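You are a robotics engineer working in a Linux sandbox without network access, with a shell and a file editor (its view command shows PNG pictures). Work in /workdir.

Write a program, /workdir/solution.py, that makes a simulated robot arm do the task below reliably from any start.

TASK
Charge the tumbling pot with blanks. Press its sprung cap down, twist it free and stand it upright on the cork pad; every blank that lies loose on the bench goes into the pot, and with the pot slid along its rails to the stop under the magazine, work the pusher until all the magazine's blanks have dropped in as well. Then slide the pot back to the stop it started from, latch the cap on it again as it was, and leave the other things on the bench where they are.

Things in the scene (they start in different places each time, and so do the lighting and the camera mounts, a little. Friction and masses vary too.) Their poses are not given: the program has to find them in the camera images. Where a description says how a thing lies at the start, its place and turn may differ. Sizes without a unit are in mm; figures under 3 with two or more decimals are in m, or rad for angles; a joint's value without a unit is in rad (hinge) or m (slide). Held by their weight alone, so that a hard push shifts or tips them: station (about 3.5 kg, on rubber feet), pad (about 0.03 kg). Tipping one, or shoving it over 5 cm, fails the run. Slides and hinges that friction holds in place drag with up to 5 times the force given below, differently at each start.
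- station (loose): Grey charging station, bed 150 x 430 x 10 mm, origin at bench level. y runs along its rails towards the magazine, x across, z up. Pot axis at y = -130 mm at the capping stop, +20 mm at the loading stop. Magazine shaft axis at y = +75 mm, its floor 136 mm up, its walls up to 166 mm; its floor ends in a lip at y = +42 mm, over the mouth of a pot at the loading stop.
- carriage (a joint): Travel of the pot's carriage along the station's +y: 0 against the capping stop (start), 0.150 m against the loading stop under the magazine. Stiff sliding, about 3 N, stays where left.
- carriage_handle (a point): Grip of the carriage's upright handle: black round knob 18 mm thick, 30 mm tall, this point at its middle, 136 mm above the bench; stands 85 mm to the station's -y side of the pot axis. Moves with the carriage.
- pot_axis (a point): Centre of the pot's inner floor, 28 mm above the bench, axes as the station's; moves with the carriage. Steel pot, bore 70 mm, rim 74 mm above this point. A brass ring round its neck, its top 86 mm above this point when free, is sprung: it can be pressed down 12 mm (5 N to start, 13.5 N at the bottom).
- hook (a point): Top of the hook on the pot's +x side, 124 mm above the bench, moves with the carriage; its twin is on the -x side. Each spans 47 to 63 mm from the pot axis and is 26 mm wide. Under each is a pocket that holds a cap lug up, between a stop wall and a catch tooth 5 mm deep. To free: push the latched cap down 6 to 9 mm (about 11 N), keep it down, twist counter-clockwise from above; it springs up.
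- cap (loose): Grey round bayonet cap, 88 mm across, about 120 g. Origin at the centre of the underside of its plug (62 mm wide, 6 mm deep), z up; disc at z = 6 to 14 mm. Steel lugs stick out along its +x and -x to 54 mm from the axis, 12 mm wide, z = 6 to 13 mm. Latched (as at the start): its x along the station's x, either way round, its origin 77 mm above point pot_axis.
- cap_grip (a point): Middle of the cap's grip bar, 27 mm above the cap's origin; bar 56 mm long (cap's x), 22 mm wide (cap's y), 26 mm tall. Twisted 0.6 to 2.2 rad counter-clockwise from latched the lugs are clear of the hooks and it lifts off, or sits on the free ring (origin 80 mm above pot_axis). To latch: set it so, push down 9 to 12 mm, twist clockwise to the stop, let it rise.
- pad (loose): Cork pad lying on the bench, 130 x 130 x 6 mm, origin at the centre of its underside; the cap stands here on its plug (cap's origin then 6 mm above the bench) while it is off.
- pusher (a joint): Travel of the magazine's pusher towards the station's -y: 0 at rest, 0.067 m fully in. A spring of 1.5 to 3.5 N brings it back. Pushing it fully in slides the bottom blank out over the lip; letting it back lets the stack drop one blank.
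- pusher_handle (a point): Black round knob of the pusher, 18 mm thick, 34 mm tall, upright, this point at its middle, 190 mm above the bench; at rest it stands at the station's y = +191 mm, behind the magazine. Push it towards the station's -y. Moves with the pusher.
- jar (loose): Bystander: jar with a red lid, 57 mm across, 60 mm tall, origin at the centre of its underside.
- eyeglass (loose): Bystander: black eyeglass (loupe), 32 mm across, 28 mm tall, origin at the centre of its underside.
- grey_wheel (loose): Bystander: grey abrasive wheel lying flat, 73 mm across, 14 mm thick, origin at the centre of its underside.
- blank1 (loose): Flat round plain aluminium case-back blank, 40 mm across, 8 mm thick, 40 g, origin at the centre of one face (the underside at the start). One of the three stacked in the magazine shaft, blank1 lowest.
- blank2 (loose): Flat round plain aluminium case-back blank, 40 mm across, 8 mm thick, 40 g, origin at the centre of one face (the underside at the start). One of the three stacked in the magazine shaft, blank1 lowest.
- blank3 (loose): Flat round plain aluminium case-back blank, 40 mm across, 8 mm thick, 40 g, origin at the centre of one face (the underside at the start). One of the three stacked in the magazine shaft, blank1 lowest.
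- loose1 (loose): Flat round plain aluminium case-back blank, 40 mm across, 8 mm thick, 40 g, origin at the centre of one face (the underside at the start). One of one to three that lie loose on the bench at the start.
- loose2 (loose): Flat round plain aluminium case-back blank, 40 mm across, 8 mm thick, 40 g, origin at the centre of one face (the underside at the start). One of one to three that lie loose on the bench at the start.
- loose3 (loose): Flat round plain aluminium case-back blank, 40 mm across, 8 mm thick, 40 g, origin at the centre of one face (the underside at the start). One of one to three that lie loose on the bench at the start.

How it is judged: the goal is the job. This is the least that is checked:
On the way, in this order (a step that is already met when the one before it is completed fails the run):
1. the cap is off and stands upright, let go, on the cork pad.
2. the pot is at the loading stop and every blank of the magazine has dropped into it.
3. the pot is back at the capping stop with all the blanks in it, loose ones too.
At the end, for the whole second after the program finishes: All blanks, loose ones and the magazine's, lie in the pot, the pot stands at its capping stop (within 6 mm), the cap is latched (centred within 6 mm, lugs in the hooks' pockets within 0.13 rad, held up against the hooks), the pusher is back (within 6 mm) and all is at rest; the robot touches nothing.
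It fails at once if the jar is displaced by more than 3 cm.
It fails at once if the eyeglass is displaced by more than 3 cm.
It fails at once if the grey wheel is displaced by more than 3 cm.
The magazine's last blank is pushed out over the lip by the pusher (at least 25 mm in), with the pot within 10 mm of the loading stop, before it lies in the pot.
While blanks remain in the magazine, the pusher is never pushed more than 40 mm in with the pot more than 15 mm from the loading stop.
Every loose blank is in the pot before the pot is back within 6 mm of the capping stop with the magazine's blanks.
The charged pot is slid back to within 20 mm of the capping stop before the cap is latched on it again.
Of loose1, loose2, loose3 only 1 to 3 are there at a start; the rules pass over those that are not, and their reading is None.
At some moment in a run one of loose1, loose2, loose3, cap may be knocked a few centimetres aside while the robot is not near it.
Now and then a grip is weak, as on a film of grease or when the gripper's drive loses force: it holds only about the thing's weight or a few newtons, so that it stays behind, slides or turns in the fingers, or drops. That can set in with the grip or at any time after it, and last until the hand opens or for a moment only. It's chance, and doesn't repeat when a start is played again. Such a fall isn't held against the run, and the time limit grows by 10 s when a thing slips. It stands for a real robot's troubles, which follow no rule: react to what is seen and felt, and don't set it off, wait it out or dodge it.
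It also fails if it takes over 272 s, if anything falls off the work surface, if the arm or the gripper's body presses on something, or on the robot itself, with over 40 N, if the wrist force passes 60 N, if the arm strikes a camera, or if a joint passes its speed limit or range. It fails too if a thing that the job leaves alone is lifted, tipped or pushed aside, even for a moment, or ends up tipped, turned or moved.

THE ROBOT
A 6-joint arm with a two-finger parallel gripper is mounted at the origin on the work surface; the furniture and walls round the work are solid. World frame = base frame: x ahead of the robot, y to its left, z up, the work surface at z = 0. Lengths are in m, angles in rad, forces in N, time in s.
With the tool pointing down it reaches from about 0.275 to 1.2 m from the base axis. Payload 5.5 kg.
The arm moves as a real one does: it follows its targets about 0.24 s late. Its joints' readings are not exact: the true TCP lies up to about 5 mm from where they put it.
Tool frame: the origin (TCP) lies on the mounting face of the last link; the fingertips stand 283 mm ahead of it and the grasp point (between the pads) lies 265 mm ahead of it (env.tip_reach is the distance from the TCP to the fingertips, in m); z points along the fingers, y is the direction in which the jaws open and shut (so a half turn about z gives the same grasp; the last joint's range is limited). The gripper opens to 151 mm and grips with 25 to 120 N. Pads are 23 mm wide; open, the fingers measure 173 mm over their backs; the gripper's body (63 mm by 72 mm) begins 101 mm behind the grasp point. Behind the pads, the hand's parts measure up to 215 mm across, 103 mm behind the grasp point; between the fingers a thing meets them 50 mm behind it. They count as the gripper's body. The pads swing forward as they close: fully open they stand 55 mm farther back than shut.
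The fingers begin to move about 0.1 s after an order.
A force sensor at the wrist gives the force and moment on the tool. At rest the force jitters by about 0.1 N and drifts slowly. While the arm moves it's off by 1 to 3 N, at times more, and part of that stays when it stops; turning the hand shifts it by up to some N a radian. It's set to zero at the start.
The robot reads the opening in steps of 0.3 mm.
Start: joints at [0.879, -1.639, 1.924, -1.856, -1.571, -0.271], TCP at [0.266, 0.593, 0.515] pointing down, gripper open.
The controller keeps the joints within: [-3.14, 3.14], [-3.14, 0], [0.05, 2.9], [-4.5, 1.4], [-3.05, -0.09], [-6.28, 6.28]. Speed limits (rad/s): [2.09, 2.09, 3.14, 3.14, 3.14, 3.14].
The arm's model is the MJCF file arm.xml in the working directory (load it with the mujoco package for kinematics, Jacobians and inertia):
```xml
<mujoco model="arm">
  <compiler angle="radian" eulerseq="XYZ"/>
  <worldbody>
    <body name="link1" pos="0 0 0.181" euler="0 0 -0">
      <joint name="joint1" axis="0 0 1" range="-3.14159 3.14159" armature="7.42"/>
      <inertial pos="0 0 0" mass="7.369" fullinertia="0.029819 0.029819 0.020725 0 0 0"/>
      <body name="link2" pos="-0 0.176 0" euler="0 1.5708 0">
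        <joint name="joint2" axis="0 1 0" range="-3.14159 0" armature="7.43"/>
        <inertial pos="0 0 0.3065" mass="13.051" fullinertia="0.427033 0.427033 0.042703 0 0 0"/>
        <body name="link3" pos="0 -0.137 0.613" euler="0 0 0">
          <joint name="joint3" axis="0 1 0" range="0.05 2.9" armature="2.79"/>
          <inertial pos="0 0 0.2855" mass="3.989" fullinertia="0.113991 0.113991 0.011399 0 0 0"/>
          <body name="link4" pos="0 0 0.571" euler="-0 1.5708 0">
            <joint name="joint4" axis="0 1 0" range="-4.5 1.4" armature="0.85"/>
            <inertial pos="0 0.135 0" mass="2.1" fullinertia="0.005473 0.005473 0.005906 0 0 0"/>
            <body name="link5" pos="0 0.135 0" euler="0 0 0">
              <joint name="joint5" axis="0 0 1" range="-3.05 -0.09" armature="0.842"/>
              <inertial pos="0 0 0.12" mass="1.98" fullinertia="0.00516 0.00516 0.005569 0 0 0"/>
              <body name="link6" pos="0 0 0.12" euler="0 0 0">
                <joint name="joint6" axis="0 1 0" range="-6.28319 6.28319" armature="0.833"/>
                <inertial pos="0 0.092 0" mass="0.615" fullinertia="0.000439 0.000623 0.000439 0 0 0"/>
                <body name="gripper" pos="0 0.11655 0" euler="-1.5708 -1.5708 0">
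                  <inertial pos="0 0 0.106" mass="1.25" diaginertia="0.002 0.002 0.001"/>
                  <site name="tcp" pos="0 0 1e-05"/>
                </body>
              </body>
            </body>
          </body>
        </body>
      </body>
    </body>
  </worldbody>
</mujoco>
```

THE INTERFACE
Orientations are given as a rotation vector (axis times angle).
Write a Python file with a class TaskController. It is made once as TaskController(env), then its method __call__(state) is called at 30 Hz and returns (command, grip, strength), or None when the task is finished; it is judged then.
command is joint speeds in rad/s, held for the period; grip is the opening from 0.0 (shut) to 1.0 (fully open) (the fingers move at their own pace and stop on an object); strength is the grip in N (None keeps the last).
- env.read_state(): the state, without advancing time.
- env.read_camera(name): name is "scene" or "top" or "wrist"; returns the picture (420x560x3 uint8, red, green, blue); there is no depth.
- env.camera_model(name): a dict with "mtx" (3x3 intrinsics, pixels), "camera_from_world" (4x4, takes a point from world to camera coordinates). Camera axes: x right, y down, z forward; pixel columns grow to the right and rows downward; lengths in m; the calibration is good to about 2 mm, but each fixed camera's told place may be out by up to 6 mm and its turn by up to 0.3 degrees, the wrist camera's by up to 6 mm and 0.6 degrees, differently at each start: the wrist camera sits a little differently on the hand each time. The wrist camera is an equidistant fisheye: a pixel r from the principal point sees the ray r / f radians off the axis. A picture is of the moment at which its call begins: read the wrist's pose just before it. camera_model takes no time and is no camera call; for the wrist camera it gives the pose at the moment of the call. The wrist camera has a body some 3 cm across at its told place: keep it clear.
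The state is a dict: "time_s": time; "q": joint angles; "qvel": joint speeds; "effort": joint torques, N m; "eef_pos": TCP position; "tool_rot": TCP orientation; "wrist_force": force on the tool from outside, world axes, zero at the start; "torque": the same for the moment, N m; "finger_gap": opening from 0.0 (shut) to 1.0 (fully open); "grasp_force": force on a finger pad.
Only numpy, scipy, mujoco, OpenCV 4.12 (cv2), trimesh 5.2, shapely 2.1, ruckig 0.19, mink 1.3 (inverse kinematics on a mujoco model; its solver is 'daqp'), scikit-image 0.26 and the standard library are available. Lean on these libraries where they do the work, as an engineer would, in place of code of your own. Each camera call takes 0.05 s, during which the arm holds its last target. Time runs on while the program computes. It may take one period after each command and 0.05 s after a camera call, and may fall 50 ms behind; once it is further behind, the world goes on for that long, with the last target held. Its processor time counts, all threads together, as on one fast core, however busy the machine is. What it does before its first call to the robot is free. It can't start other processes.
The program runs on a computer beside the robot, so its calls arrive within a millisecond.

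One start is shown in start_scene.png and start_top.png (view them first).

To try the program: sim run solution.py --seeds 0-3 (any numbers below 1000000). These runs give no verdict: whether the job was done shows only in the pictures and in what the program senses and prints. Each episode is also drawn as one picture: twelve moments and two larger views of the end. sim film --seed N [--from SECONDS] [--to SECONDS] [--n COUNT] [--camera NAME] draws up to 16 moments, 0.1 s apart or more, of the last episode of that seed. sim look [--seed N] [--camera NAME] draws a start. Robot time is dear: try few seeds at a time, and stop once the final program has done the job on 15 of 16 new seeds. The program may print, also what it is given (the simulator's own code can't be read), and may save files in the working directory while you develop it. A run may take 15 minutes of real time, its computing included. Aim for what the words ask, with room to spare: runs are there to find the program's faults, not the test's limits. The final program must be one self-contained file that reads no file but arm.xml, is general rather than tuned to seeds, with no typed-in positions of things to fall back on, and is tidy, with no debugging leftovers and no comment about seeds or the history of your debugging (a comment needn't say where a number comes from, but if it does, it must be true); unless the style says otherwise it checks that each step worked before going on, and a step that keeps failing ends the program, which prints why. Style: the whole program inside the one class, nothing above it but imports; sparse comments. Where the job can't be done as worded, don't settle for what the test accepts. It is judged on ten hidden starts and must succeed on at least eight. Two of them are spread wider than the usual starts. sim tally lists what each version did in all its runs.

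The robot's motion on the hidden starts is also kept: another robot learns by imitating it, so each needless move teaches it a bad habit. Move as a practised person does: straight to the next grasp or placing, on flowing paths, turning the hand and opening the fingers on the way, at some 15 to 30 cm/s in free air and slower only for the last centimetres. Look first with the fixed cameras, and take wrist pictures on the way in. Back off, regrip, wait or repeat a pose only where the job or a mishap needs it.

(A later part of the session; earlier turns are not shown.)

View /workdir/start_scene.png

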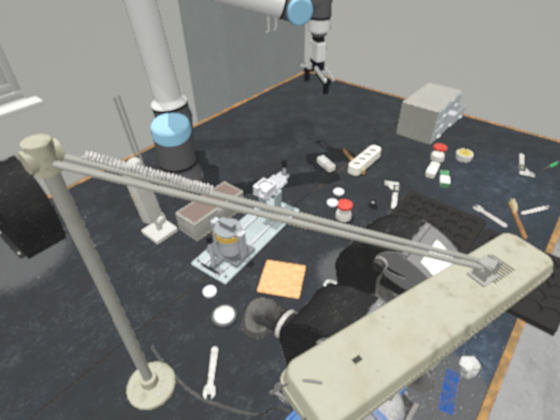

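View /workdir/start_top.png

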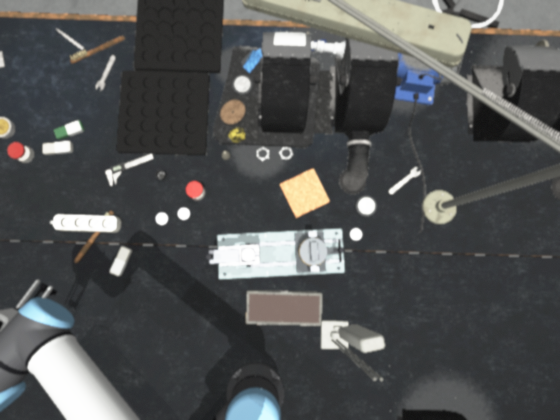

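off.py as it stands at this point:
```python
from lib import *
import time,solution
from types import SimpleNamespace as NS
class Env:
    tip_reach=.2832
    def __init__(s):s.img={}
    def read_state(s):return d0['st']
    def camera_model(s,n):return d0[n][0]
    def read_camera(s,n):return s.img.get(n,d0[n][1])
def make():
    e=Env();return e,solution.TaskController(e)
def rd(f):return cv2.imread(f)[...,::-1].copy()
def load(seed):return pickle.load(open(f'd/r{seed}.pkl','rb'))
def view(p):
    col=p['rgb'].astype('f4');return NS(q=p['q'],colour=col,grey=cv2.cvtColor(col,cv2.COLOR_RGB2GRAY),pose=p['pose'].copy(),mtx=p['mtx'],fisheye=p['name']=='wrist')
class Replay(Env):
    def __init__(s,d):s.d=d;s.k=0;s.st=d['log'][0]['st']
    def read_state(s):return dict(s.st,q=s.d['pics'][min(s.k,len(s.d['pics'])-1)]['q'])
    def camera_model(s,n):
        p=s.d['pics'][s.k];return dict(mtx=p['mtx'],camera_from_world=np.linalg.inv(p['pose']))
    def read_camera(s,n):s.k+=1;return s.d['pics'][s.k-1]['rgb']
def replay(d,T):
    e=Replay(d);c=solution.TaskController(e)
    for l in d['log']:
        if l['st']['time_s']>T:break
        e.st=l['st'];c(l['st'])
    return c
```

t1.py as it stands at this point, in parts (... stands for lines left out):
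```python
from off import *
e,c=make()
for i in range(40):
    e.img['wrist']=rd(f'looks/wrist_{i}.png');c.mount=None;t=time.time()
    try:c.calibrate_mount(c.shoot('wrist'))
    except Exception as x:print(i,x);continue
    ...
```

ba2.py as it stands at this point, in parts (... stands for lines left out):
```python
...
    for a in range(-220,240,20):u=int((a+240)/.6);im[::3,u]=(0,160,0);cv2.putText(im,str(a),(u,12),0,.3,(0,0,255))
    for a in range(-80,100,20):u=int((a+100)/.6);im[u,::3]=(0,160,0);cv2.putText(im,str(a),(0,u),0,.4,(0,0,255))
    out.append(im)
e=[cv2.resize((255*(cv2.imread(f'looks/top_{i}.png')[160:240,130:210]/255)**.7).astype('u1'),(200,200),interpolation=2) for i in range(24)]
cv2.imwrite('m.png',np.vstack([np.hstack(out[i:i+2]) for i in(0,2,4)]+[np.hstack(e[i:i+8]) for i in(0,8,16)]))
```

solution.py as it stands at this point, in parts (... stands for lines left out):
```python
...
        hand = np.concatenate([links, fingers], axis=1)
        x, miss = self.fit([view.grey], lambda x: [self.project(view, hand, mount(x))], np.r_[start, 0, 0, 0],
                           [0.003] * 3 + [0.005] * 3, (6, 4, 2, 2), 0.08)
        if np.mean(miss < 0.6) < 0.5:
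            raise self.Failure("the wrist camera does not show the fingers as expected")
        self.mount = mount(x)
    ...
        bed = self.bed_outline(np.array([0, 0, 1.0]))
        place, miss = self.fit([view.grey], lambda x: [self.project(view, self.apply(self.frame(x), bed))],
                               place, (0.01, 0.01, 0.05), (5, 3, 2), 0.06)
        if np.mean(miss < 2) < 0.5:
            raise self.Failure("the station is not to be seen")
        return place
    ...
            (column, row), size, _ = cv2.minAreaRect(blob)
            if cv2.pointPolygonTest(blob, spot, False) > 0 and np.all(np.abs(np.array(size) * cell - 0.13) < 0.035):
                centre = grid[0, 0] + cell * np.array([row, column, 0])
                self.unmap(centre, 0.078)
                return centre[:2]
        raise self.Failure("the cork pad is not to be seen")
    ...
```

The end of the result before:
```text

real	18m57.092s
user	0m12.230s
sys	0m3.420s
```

```bash
cd /workdir && cat > t17.py <<'P'
from off import *
import glob,re,types
src=open('solution.py').read()
src=src.replace("        if np.mean(miss < 2) < 0.5:","        self.m['st']=np.mean(miss<2);self.m['way']=abs(likeness(ways[0])-likeness(ways[1]))\n        if np.mean(miss < 2) < 0.5:")
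src=src.replace("        if np.mean(miss < 0.6) < 0.5:","        self.m['mount']=np.mean(miss<.6)\n        if np.mean(miss < 0.6) < 0.5:")
src=src.replace("                self.unmap(centre, 0.078)","                self.m['pad']=np.array(size)*cell;self.m['str']=strength\n                self.unmap(centre, 0.078)")
m=types.ModuleType('m');exec(src,m.__dict__);e=Env();c=m.TaskController(e);c.m={}
ids=lambda k:sorted(int(re.findall(r'\d+',f)[0]) for f in glob.glob(f'looks/{k}_*.png'))
M=[]
for i in ids('wrist'):
    e.img['wrist']=rd(f'looks/wrist_{i}.png');c.mount=None
    try:c.calibrate_mount(c.shoot('wrist'))
    except c.Failure as x:print(i,x)
    M.append((round(c.m['mount'],2),i))
print('mount',len(M),sorted(M)[:6])
out=[];S=[]
for i in ids('top'):
    e.img['top']=rd(f'looks/top_{i}.png');v=c.shoot('top');c.blanks=[];c.m={}
    try:
        c.station=c.find_station(v);c.map_clutter(v);c.pad=c.find_pad(v);c.note_blanks(v)
    except c.Failure as x:print(i,x,c.m);continue
    S.append((i,c.m['st'],c.m['way'],*c.m['pad'],c.m['str'],len(c.blanks),*c.station,*c.pad))
    if not 1<=len(c.blanks)<=3:print(i,'blanks',len(c.blanks))
    if i<2000:continue
    im,g=c.flatten(v,v.colour,(*c.station[:2],.015),(.36,.68),.003);im=im[...,::-1].astype('u1').copy()
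    px=lambda p:tuple(c.apply(c.clutter.to_map,np.r_[p[:2],0])[1::-1].round().astype(int).tolist())
    for b in c.blanks:cv2.circle(im,px(b),8,(0,200,0),-1)
    cv2.circle(im,px(c.pad),4,(0,0,255),-1);cv2.circle(im,px(c.station_pose(-.13,0)),4,(0,0,255),-1);im=im[45:215,35:420][::-1,::-1].copy();cv2.putText(im,str(i),(0,12),0,.5,(0,255,255));out.append(im)
S=np.array(S);np.set_printoptions(precision=3,suppress=True,linewidth=150);print(len(S));print(np.percentile(S[:,1:],[0,1,50,99,100],axis=0))
out+=[out[0]*0]*60
for k in range(4):cv2.imwrite(f'm{k}.png',np.vstack([np.hstack(out[i:i+5]) for i in range(k*55,k*55+55,5)]))
P
python t17.py
```

```text
mount 120 [(np.float64(0.88), 3019), (np.float64(0.91), 26), (np.float64(0.92), 21), (np.float64(0.92), 3018), (np.float64(0.92), 3054), (np.float64(0.92), 3066)]
329
[[  0.845   0.695   0.126   0.129  65.645   1.      0.427  -0.149  -0.163   0.573  -0.246]
 [  0.856   0.715   0.129   0.129  74.569   1.      0.446  -0.127  -0.156   0.625  -0.214]
 [  0.957   1.457   0.134   0.134  90.054   2.      0.492   0.02   -0.007   0.685  -0.03 ]
 [  0.983   1.914   0.138   0.138 106.189   3.      0.59    0.176   0.156   0.725   0.175]
 [  0.991   2.013   0.14    0.139 108.199   3.      0.613   0.192   0.163   0.727   0.213]]
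```

View /workdir/m0.png

View /workdir/m1.png

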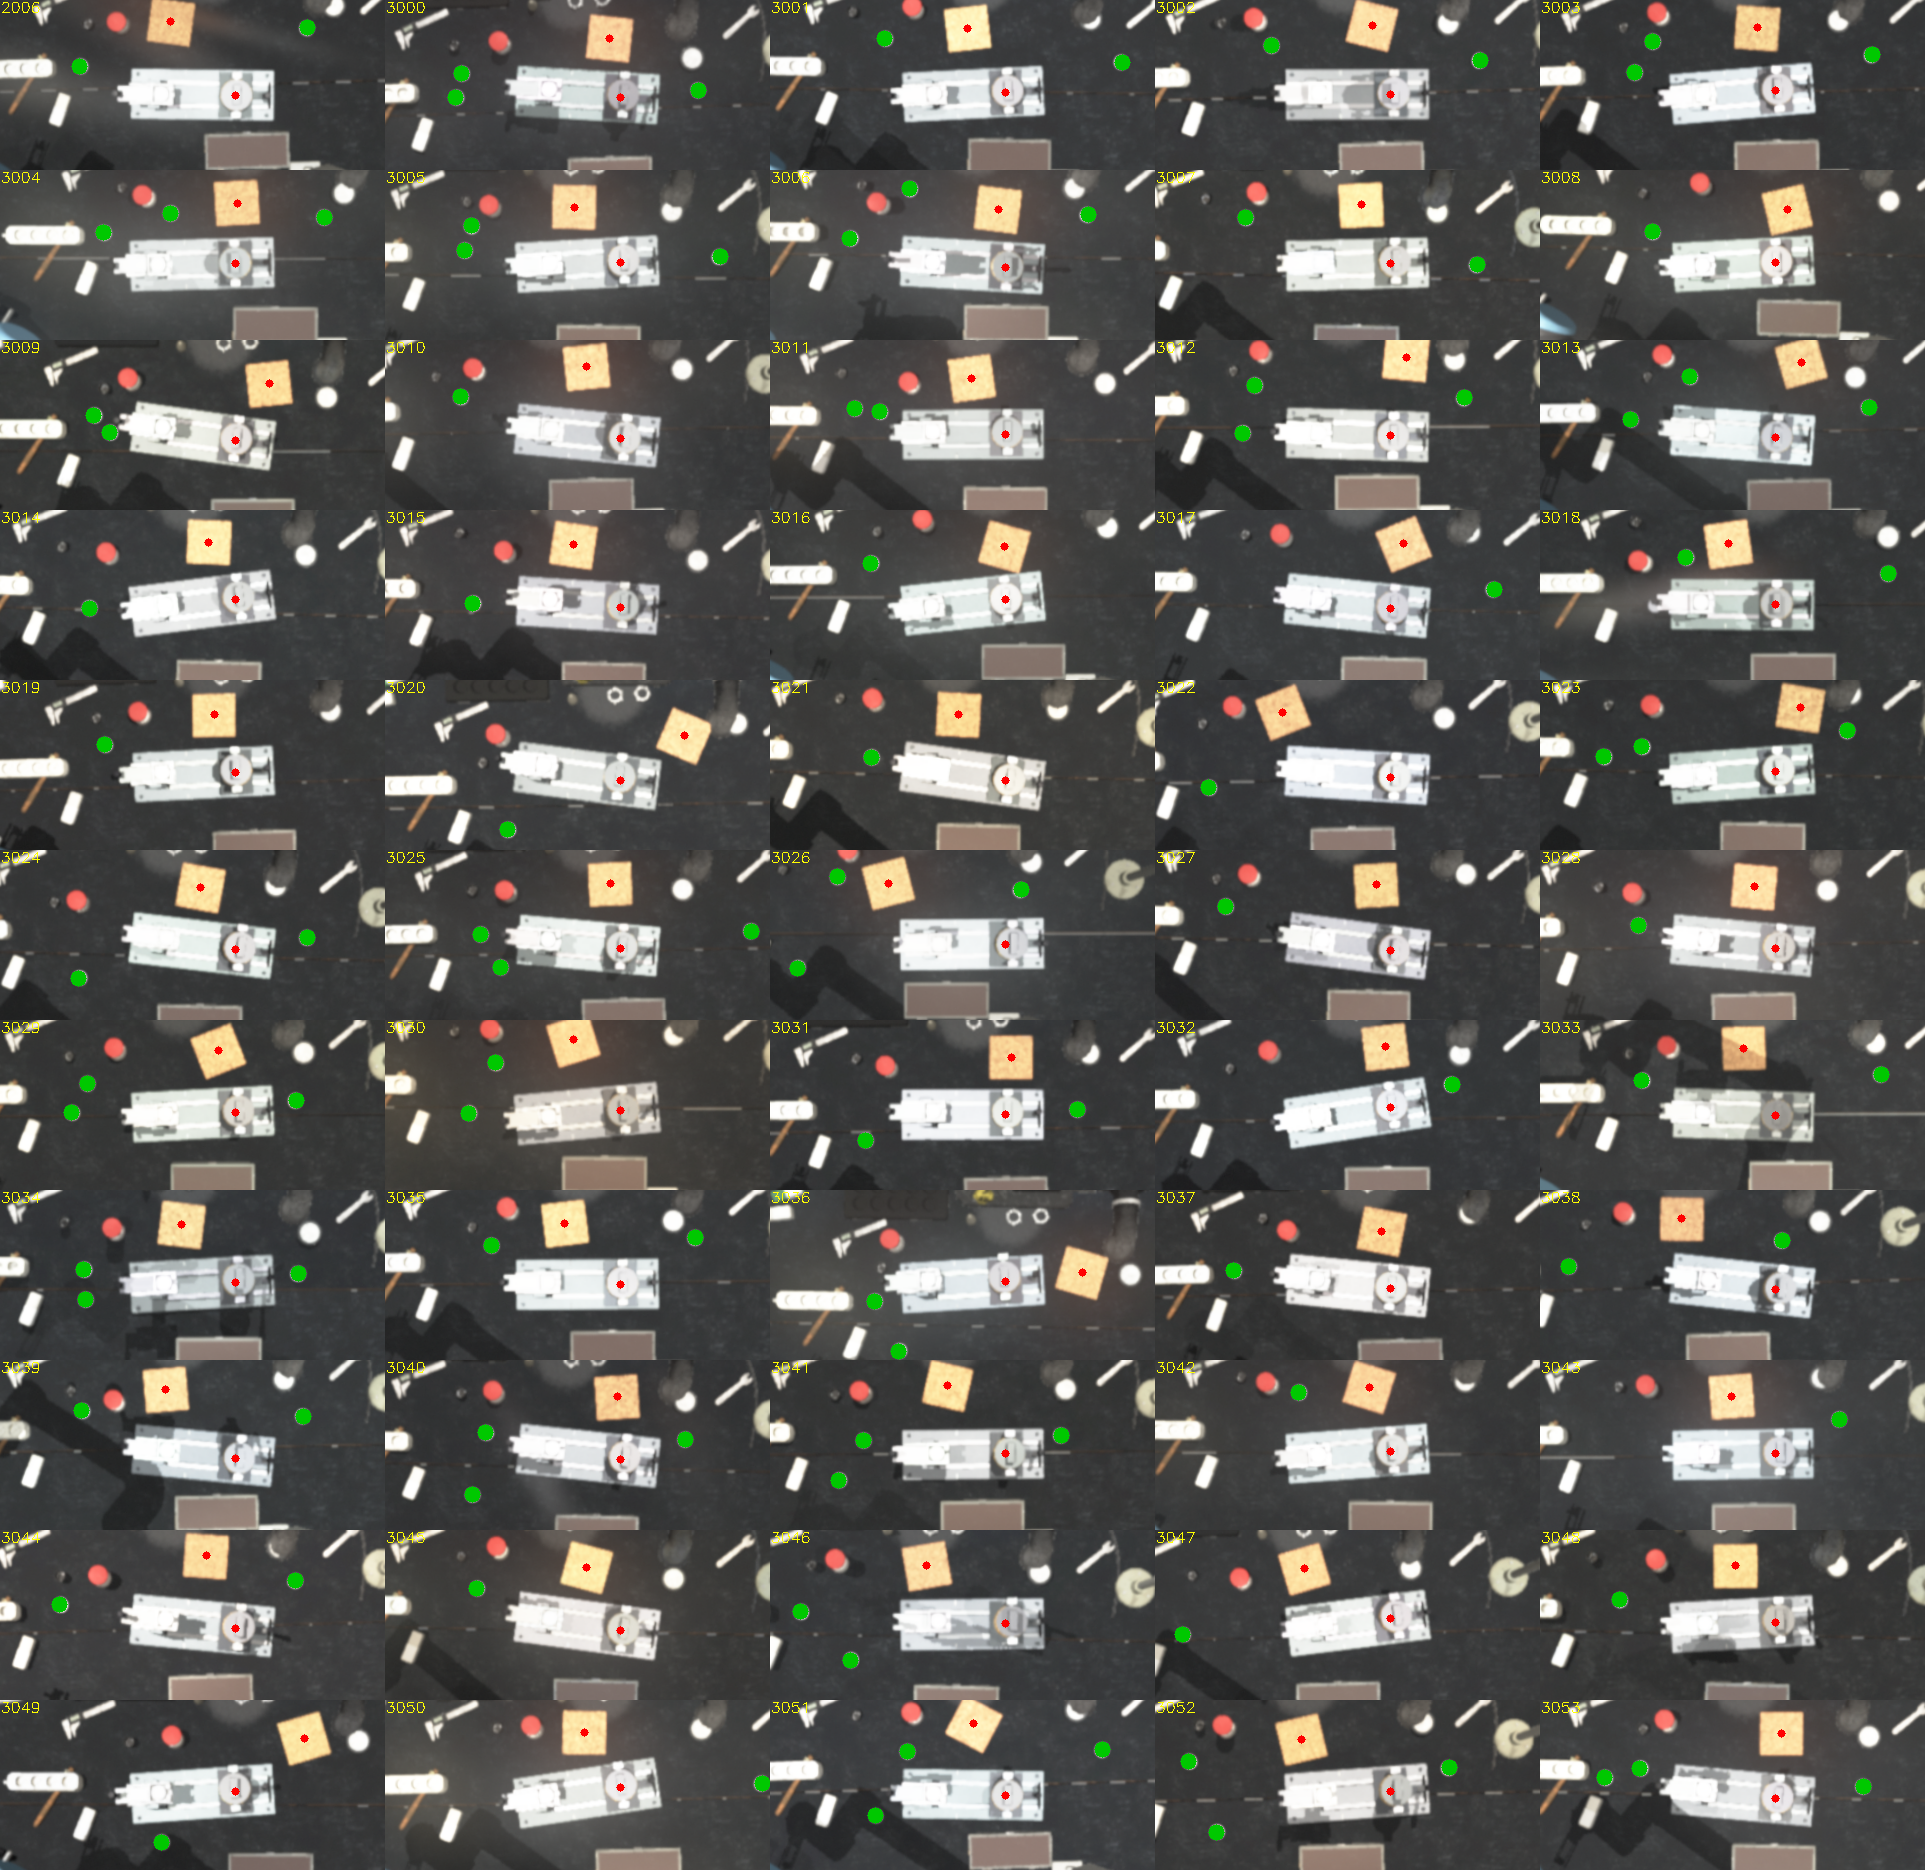

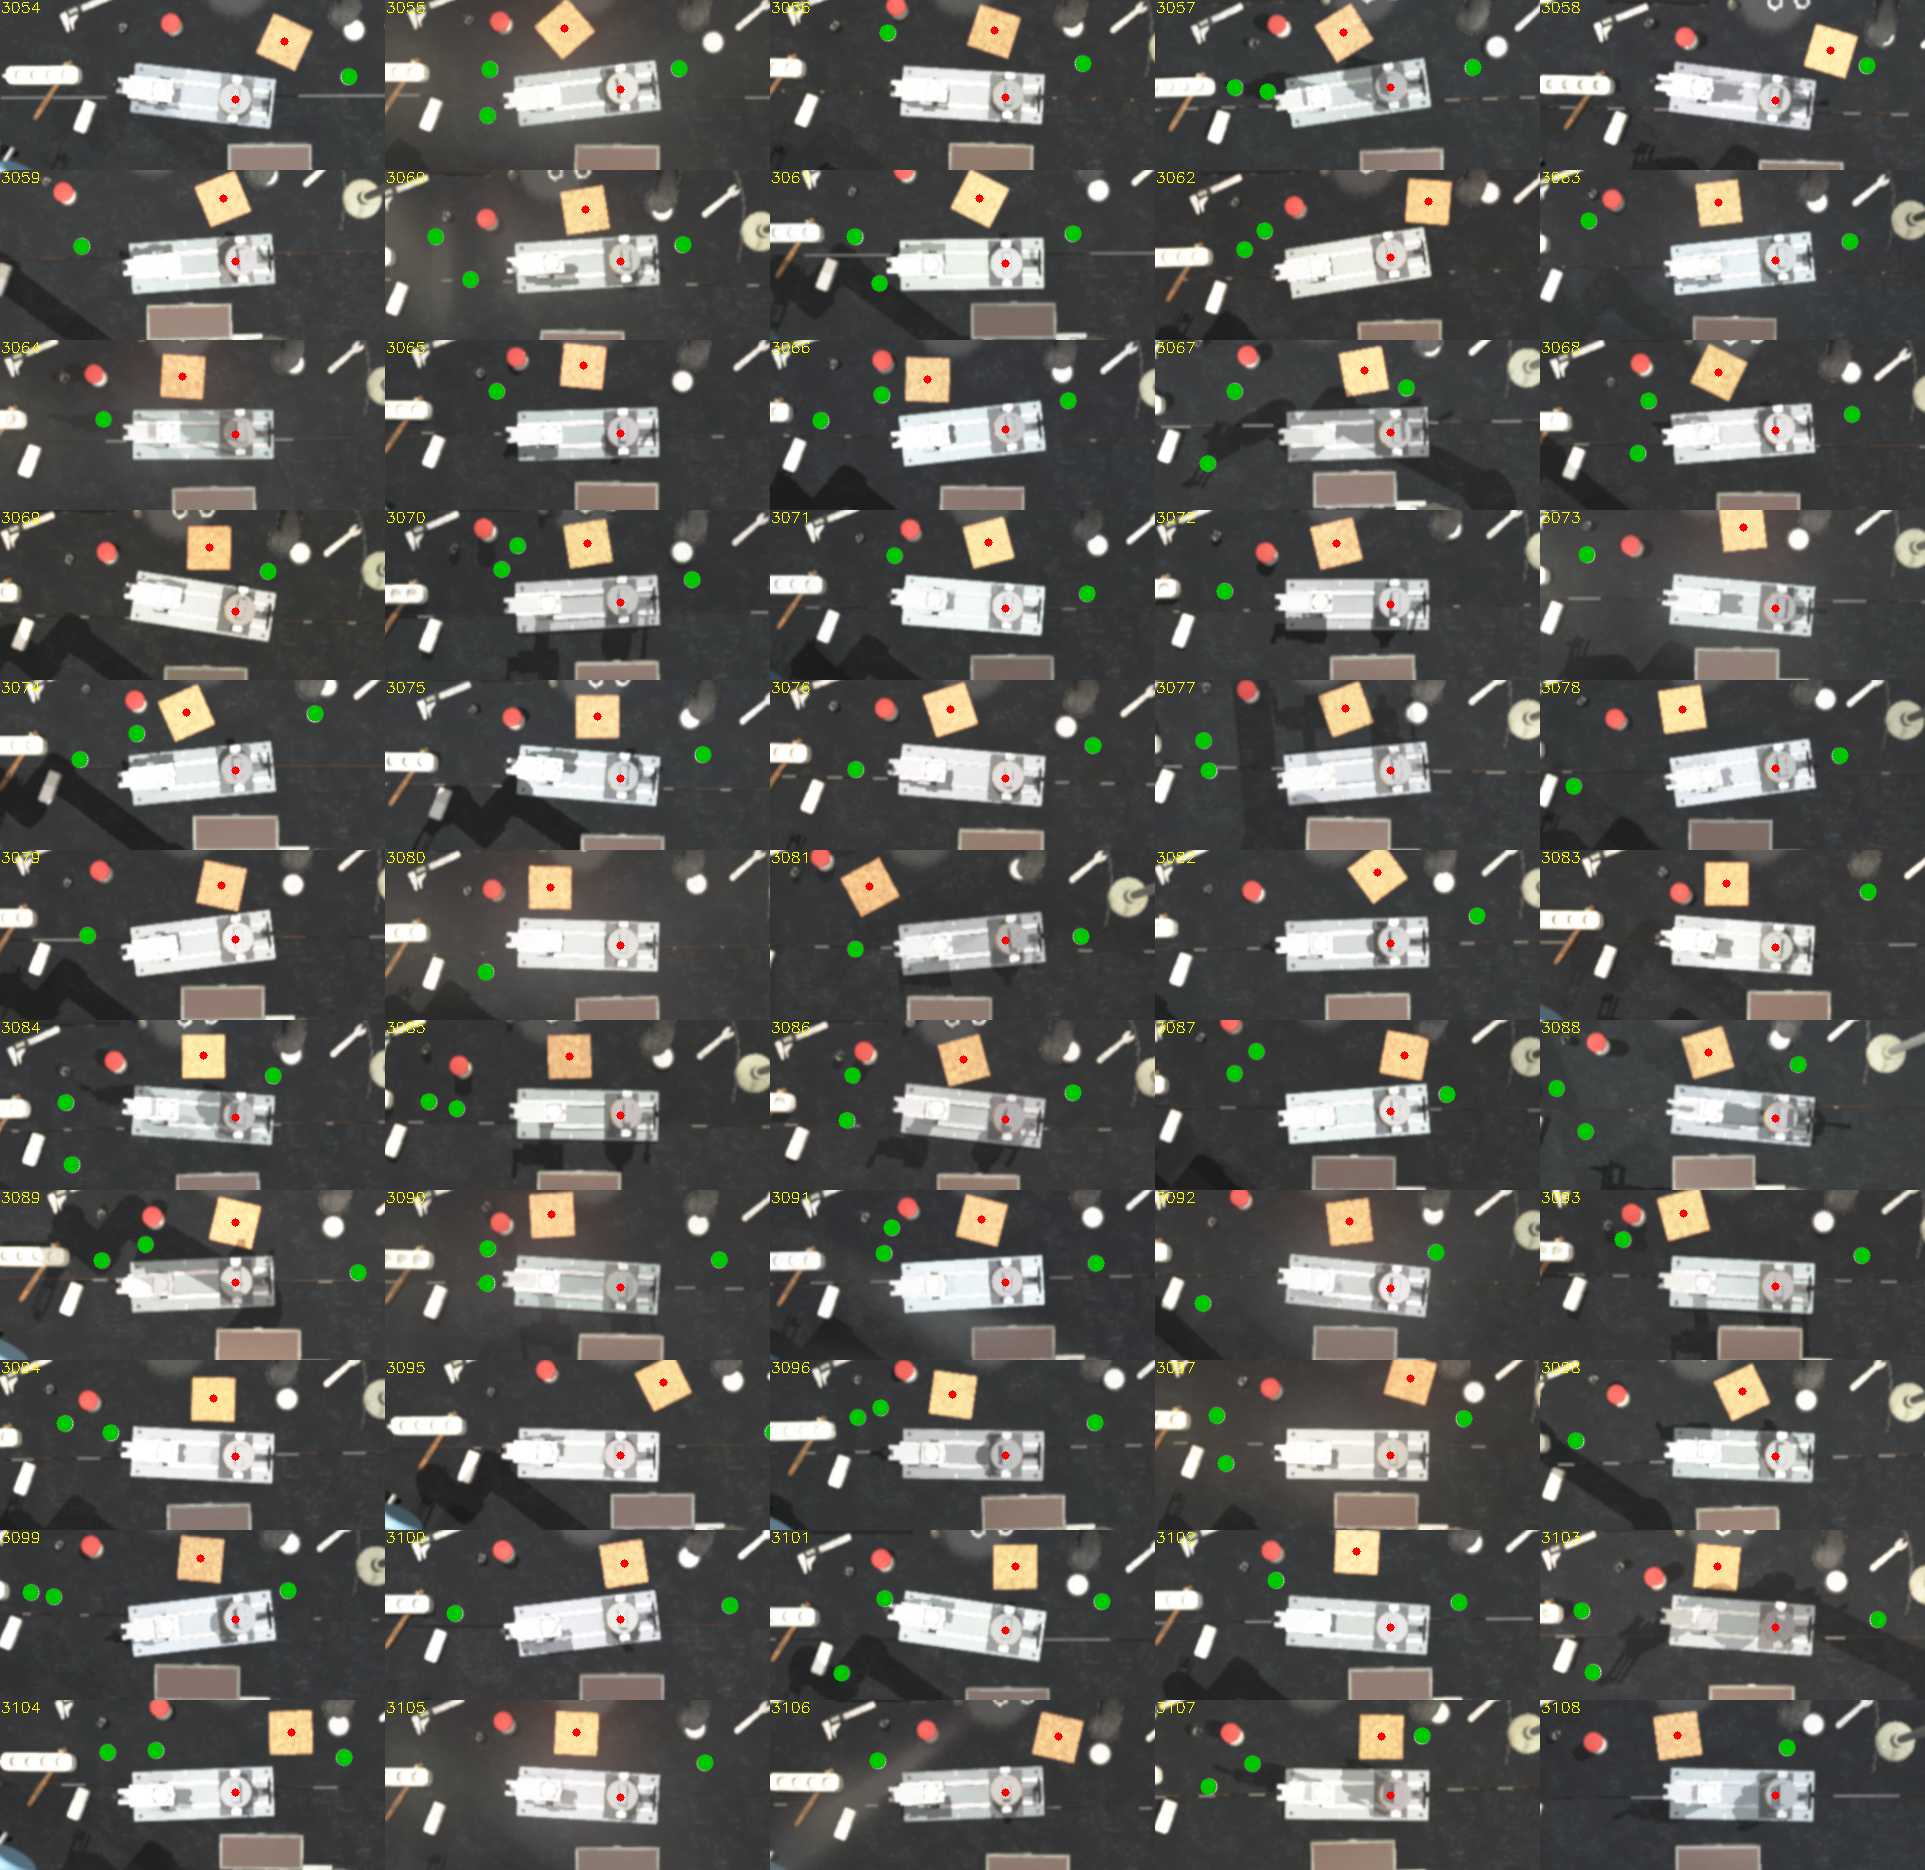

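View /workdir/m2.png

View /workdir/m3.png

```bash
cd /workdir && cat > t18.py <<'P'
from off import *
import glob,re
e,c=make();ids=sorted(int(re.findall(r'\d+',f)[0]) for f in glob.glob('looks/top_*.png'));B=[];G=[];n=[]
for i in ids:
    e.img['top']=rd(f'looks/top_{i}.png');v=c.shoot('top');c.blanks=[];c.cap=None
    c.station=c.find_station(v);c.map_clutter(v);c.pad=c.find_pad(v);c.note_blanks(v);n.append(len(c.blanks))
    wide=c.find_discs(v,np.array([.55,0,.008]),(.42,.85),.12)
    for w in wide:
        l=c.to_station(w)
        if all(np.linalg.norm(w-b)>.02 for b in c.blanks) and not(abs(l[0])<.085 and abs(l[1]+.03)<.225):print(i,'extra',w.round(3))
    ctr=c.station_pose(c.BED_Y,0)
    for b in c.blanks:B.append((*b[:2],*(b-ctr[:3])[:2]))
    c.cap=np.r_[c.pad,.006,.8,0];c.goal=c.station_pose(-.13,.12);bl=list(c.blanks)
    for k in range(len(bl)):
        c.blanks=bl[k:]+bl[:k]
        try:g=c.blank_grasp()
        except c.Failure as x:print(i,x,(c.to_station(bl[k])*1e3).round());continue
        r=c.room(g[None],.056,.001)[0];G.append((round(r[5:].min()*1e3,1),5+int(r[5:].argmin()),len(r),i,(c.to_station(bl[k])*1e3).round()[:2].tolist(),round(g[3]-c.station[2],2),float(g[4])))
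np.set_printoptions(precision=3,suppress=True);print(np.bincount(n));print(np.percentile(B,[0,1,99,100],axis=0))
for g in sorted(G)[:14]:print(g)
print('tilted',np.mean([g[-1]!=0 for g in G]))
P
python t18.py
```

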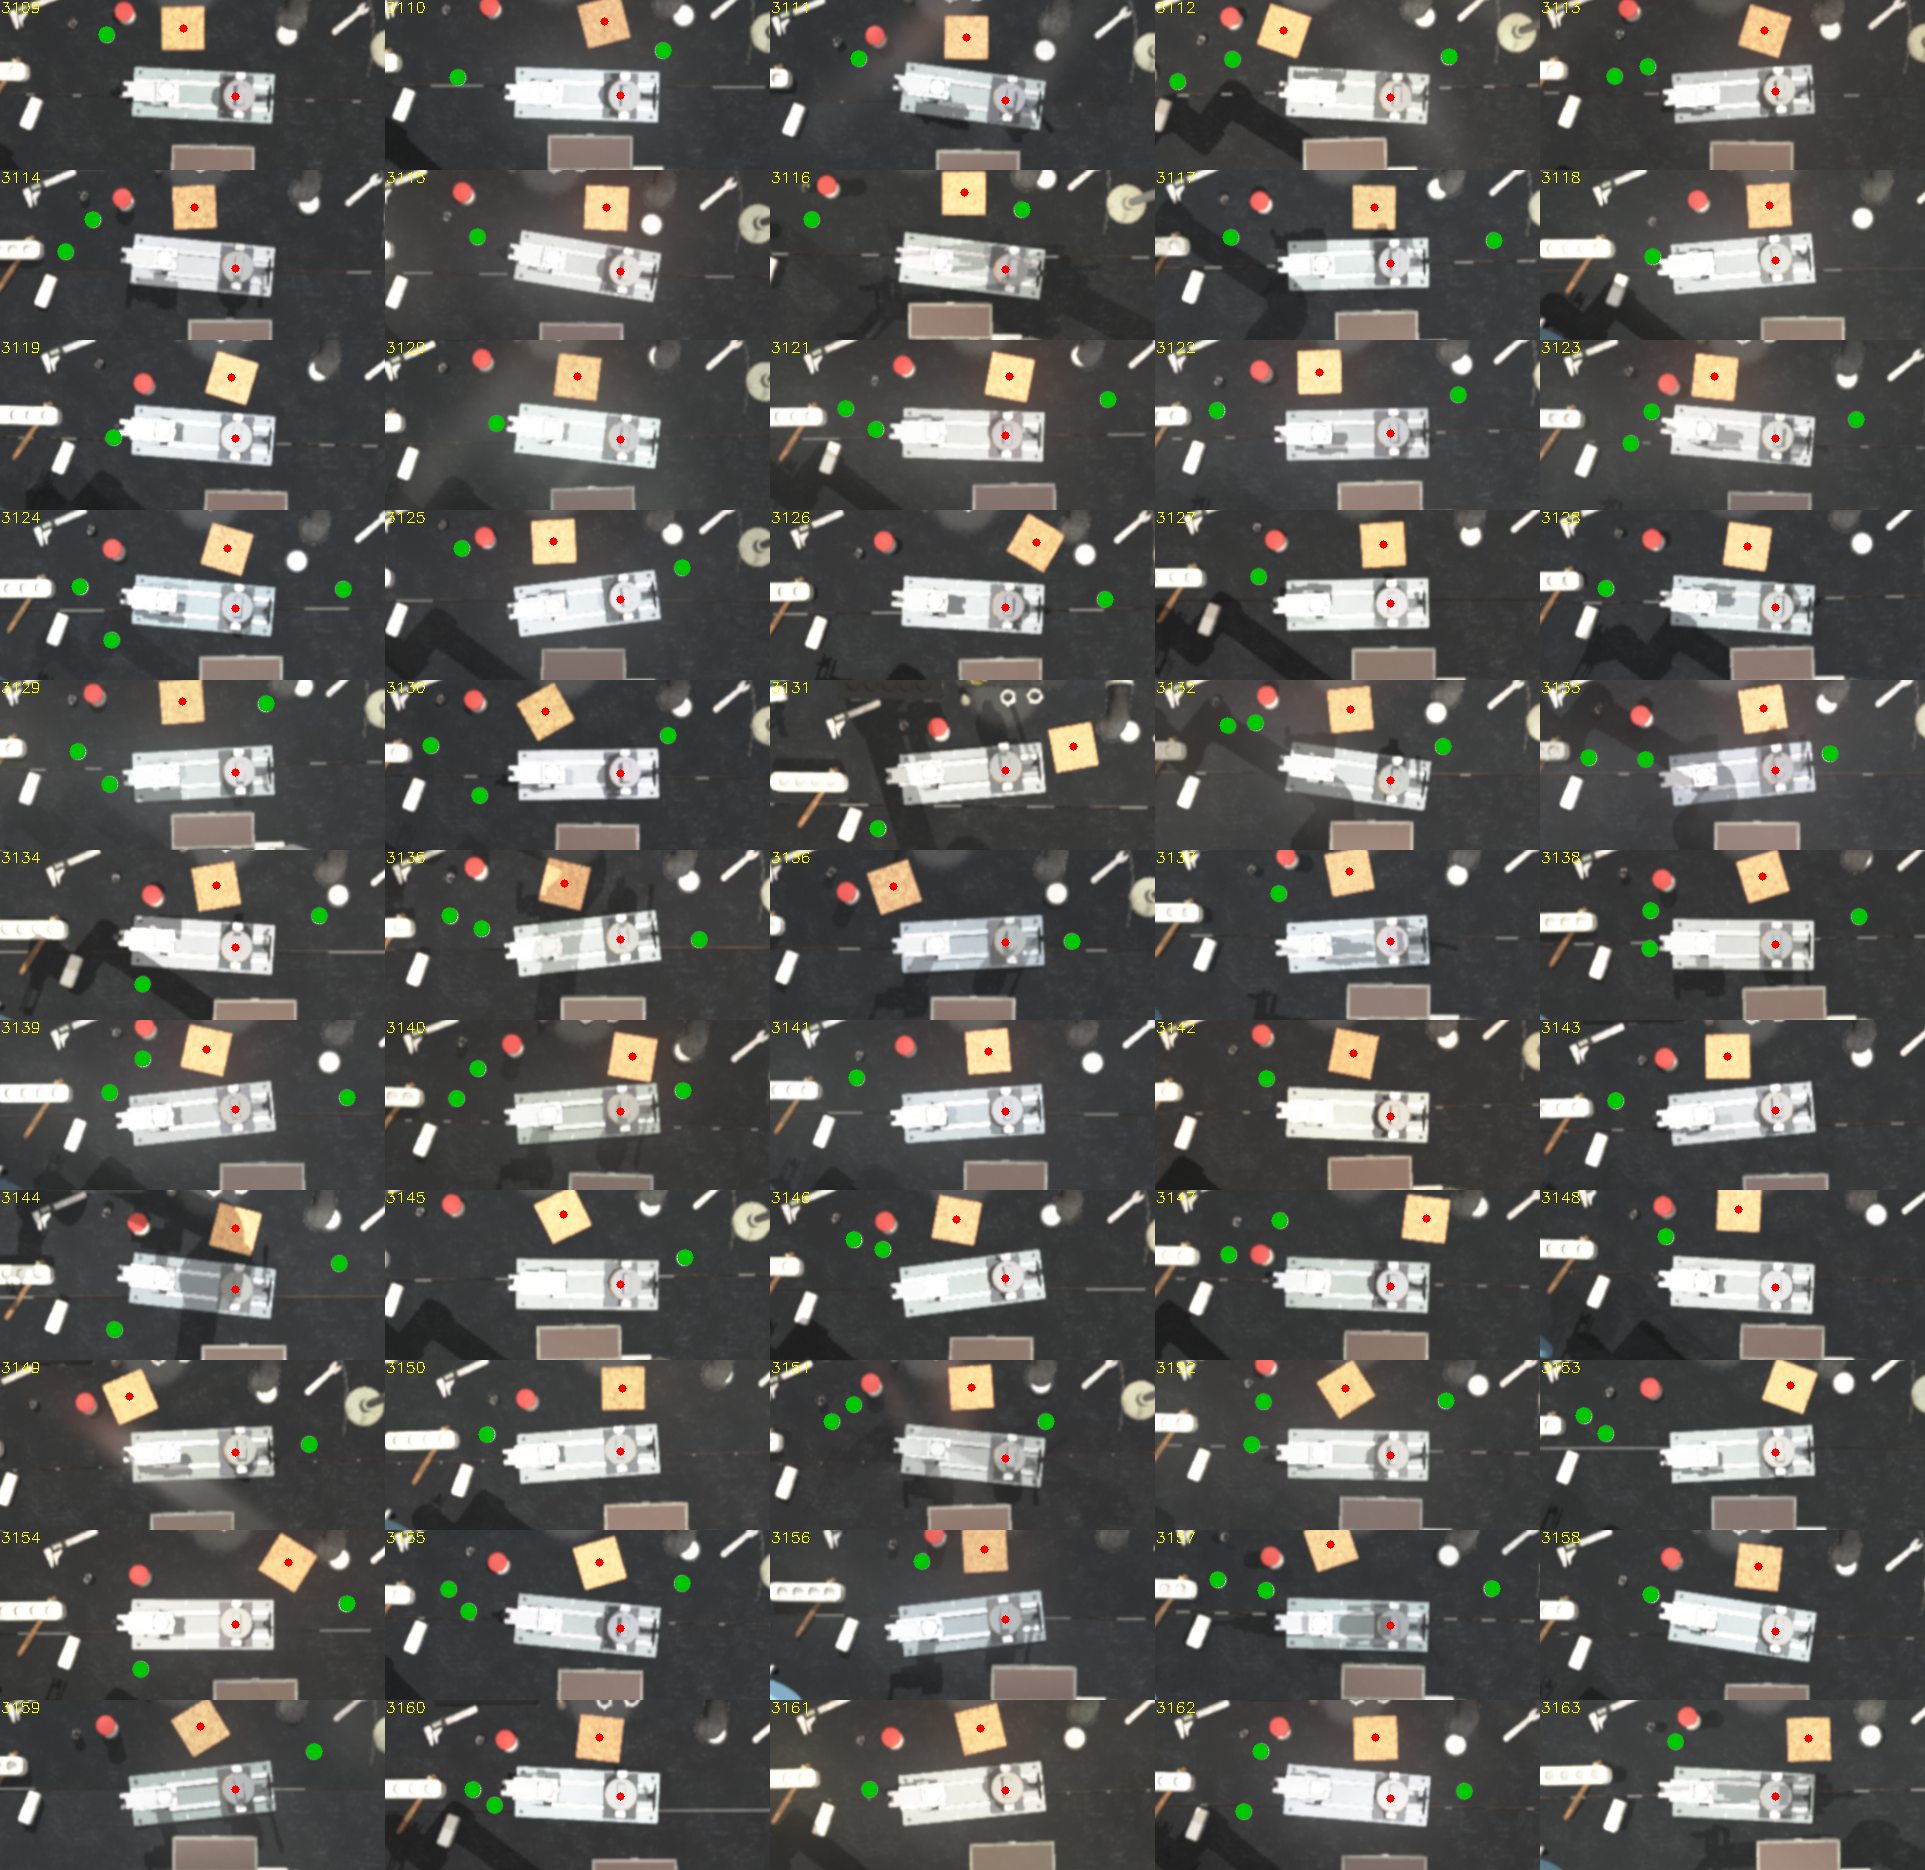

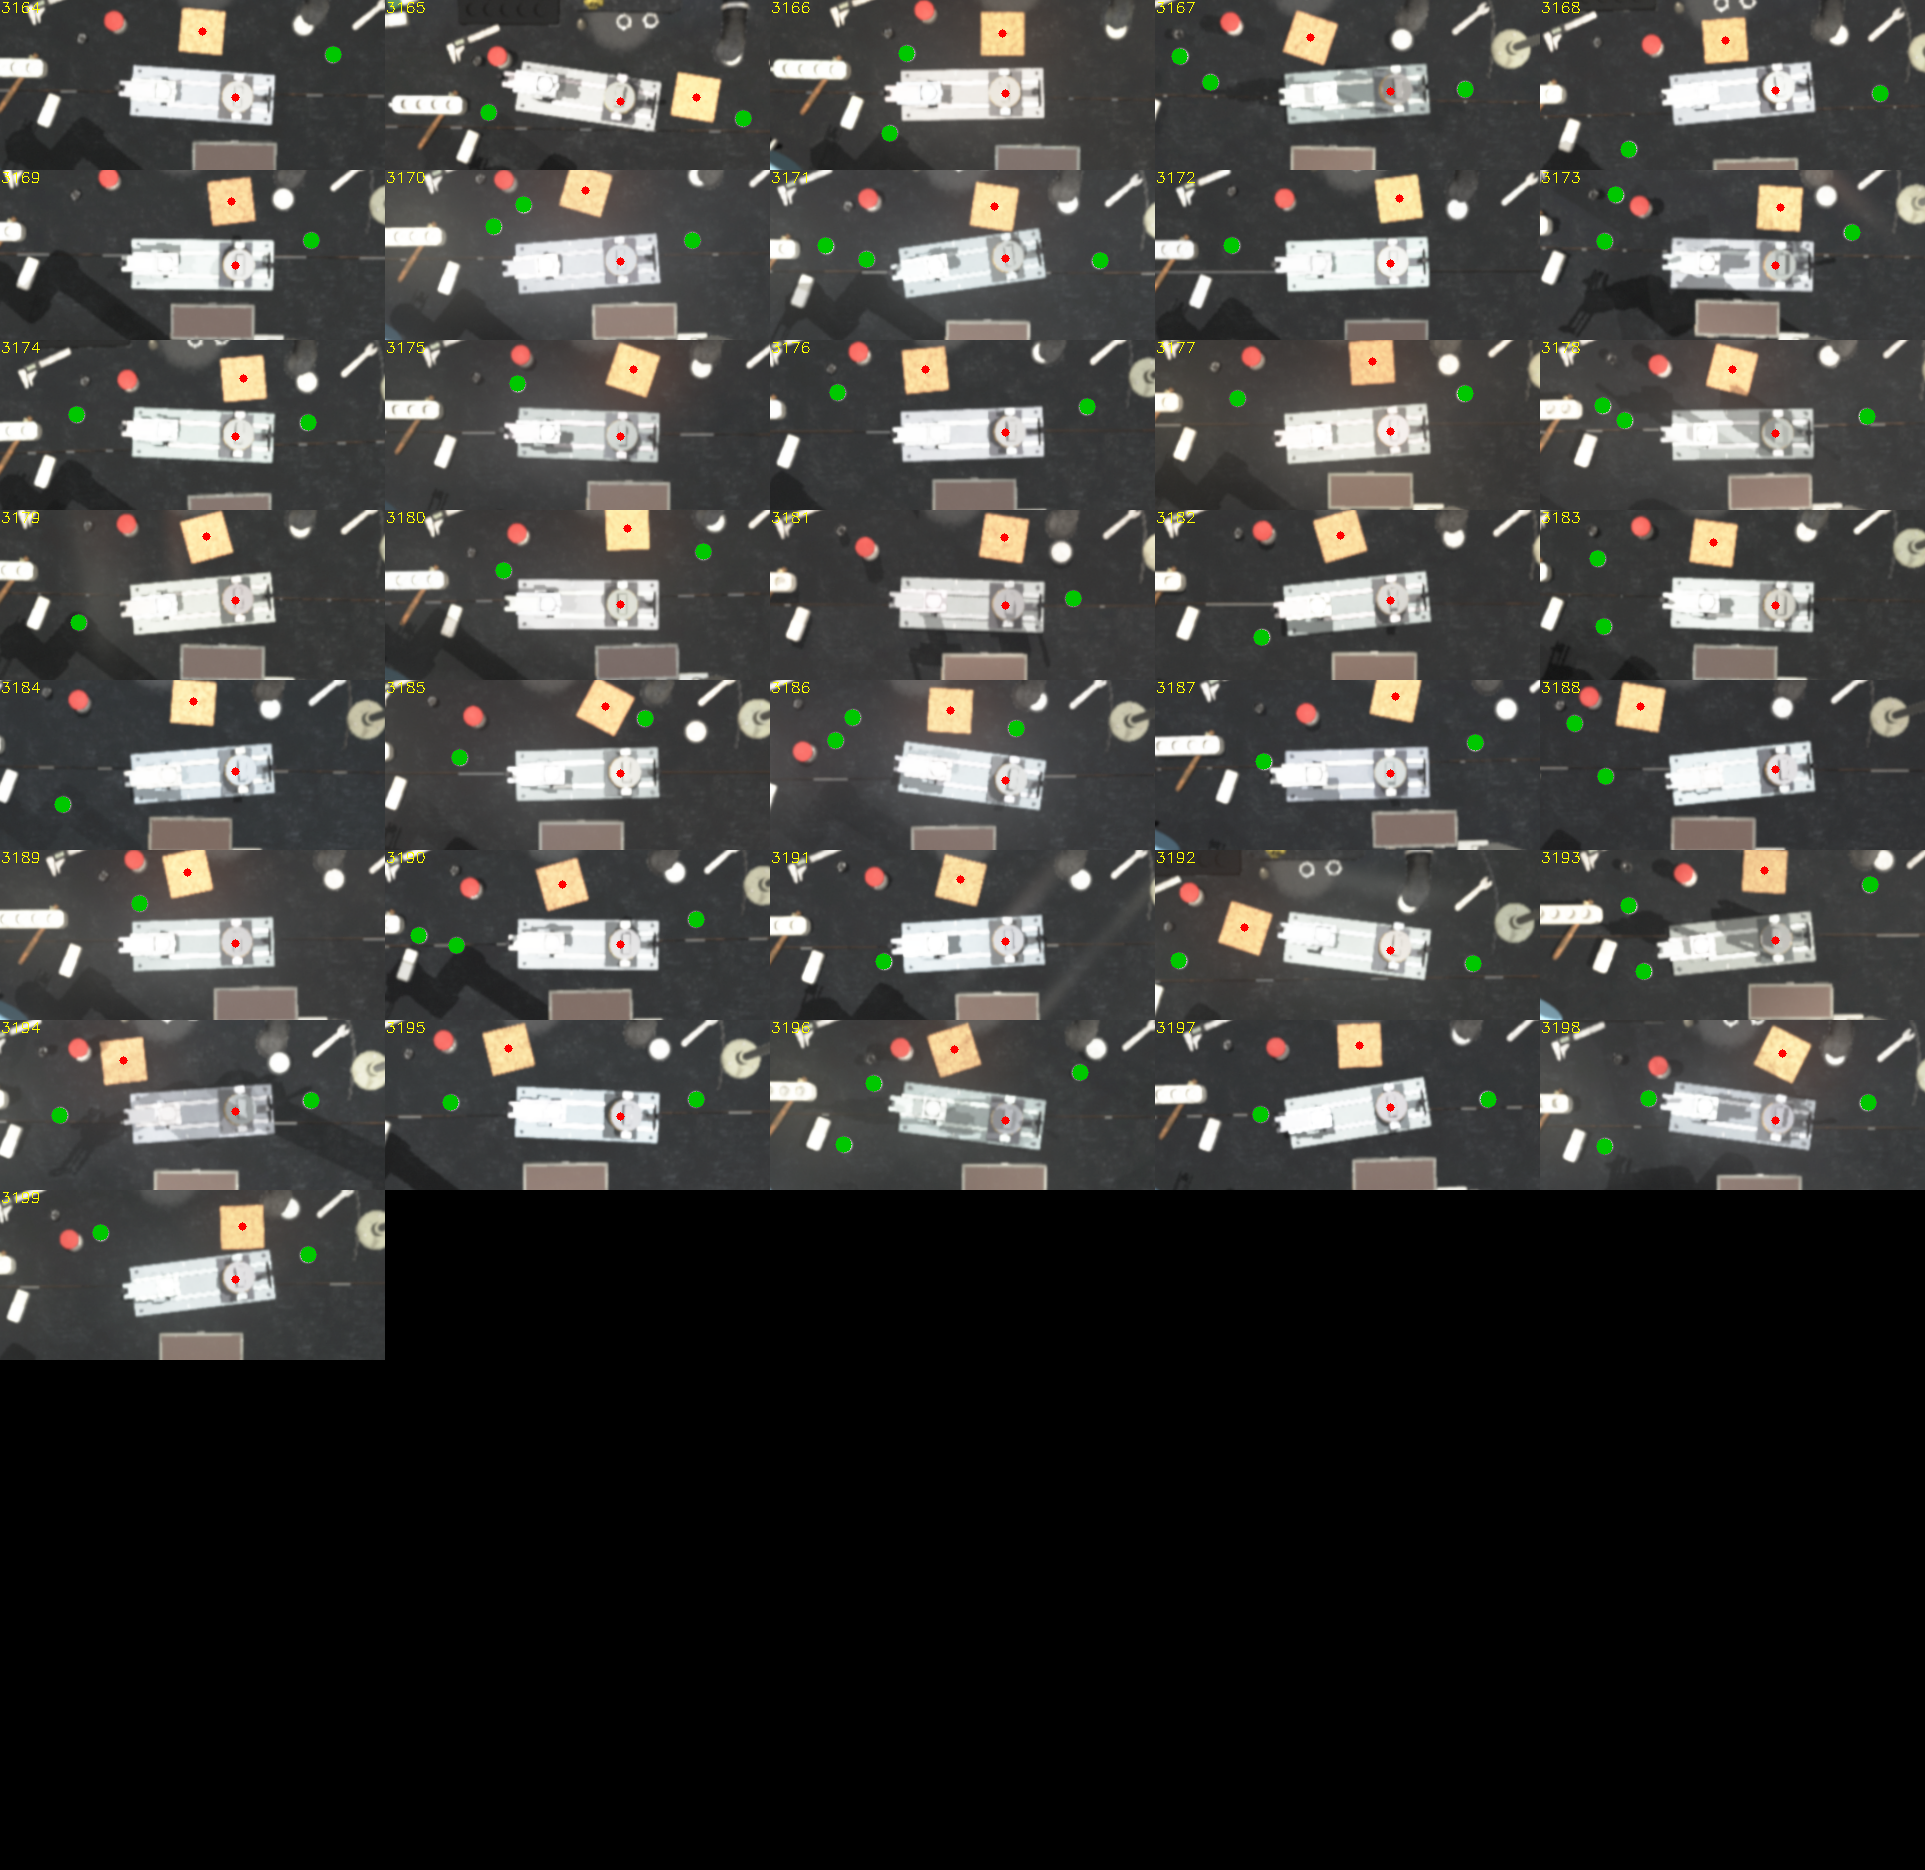

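```text
Traceback (most recent call last):
  File "/workdir/t18.py", line 16, in <module>
    try:g=c.blank_grasp()
          ~~~~~~~~~~~~~^^
  File "/workdir/solution.py", line 413, in blank_grasp
    grasp = poses[self.clearest(poses, self.BLANK_OPEN, blank[2] - self.BLANK_H + 0.001)]
                  ~~~~~~~~~~~~~^^^^^^^^^^^^^^^^^^^^^^^^^^^^^^^^^^^^^^^^^^^^^^^^^^^^^^^^^
  File "/workdir/solution.py", line 660, in clearest
    room = self.room(poses, gap, above)
  File "/workdir/solution.py", line 654, in room
    points = self.hand_points(poses, gap)
  File "/workdir/solution.py", line 622, in hand_points
    points += [self.mount[:3, 3] + (x, y, 0.02 - self.env.tip_reach) for x in across(0.02) for y in across(0.02)]
               ~~~~~~~~~~^^^^^^^
TypeError: 'NoneType' object is not subscriptable
```

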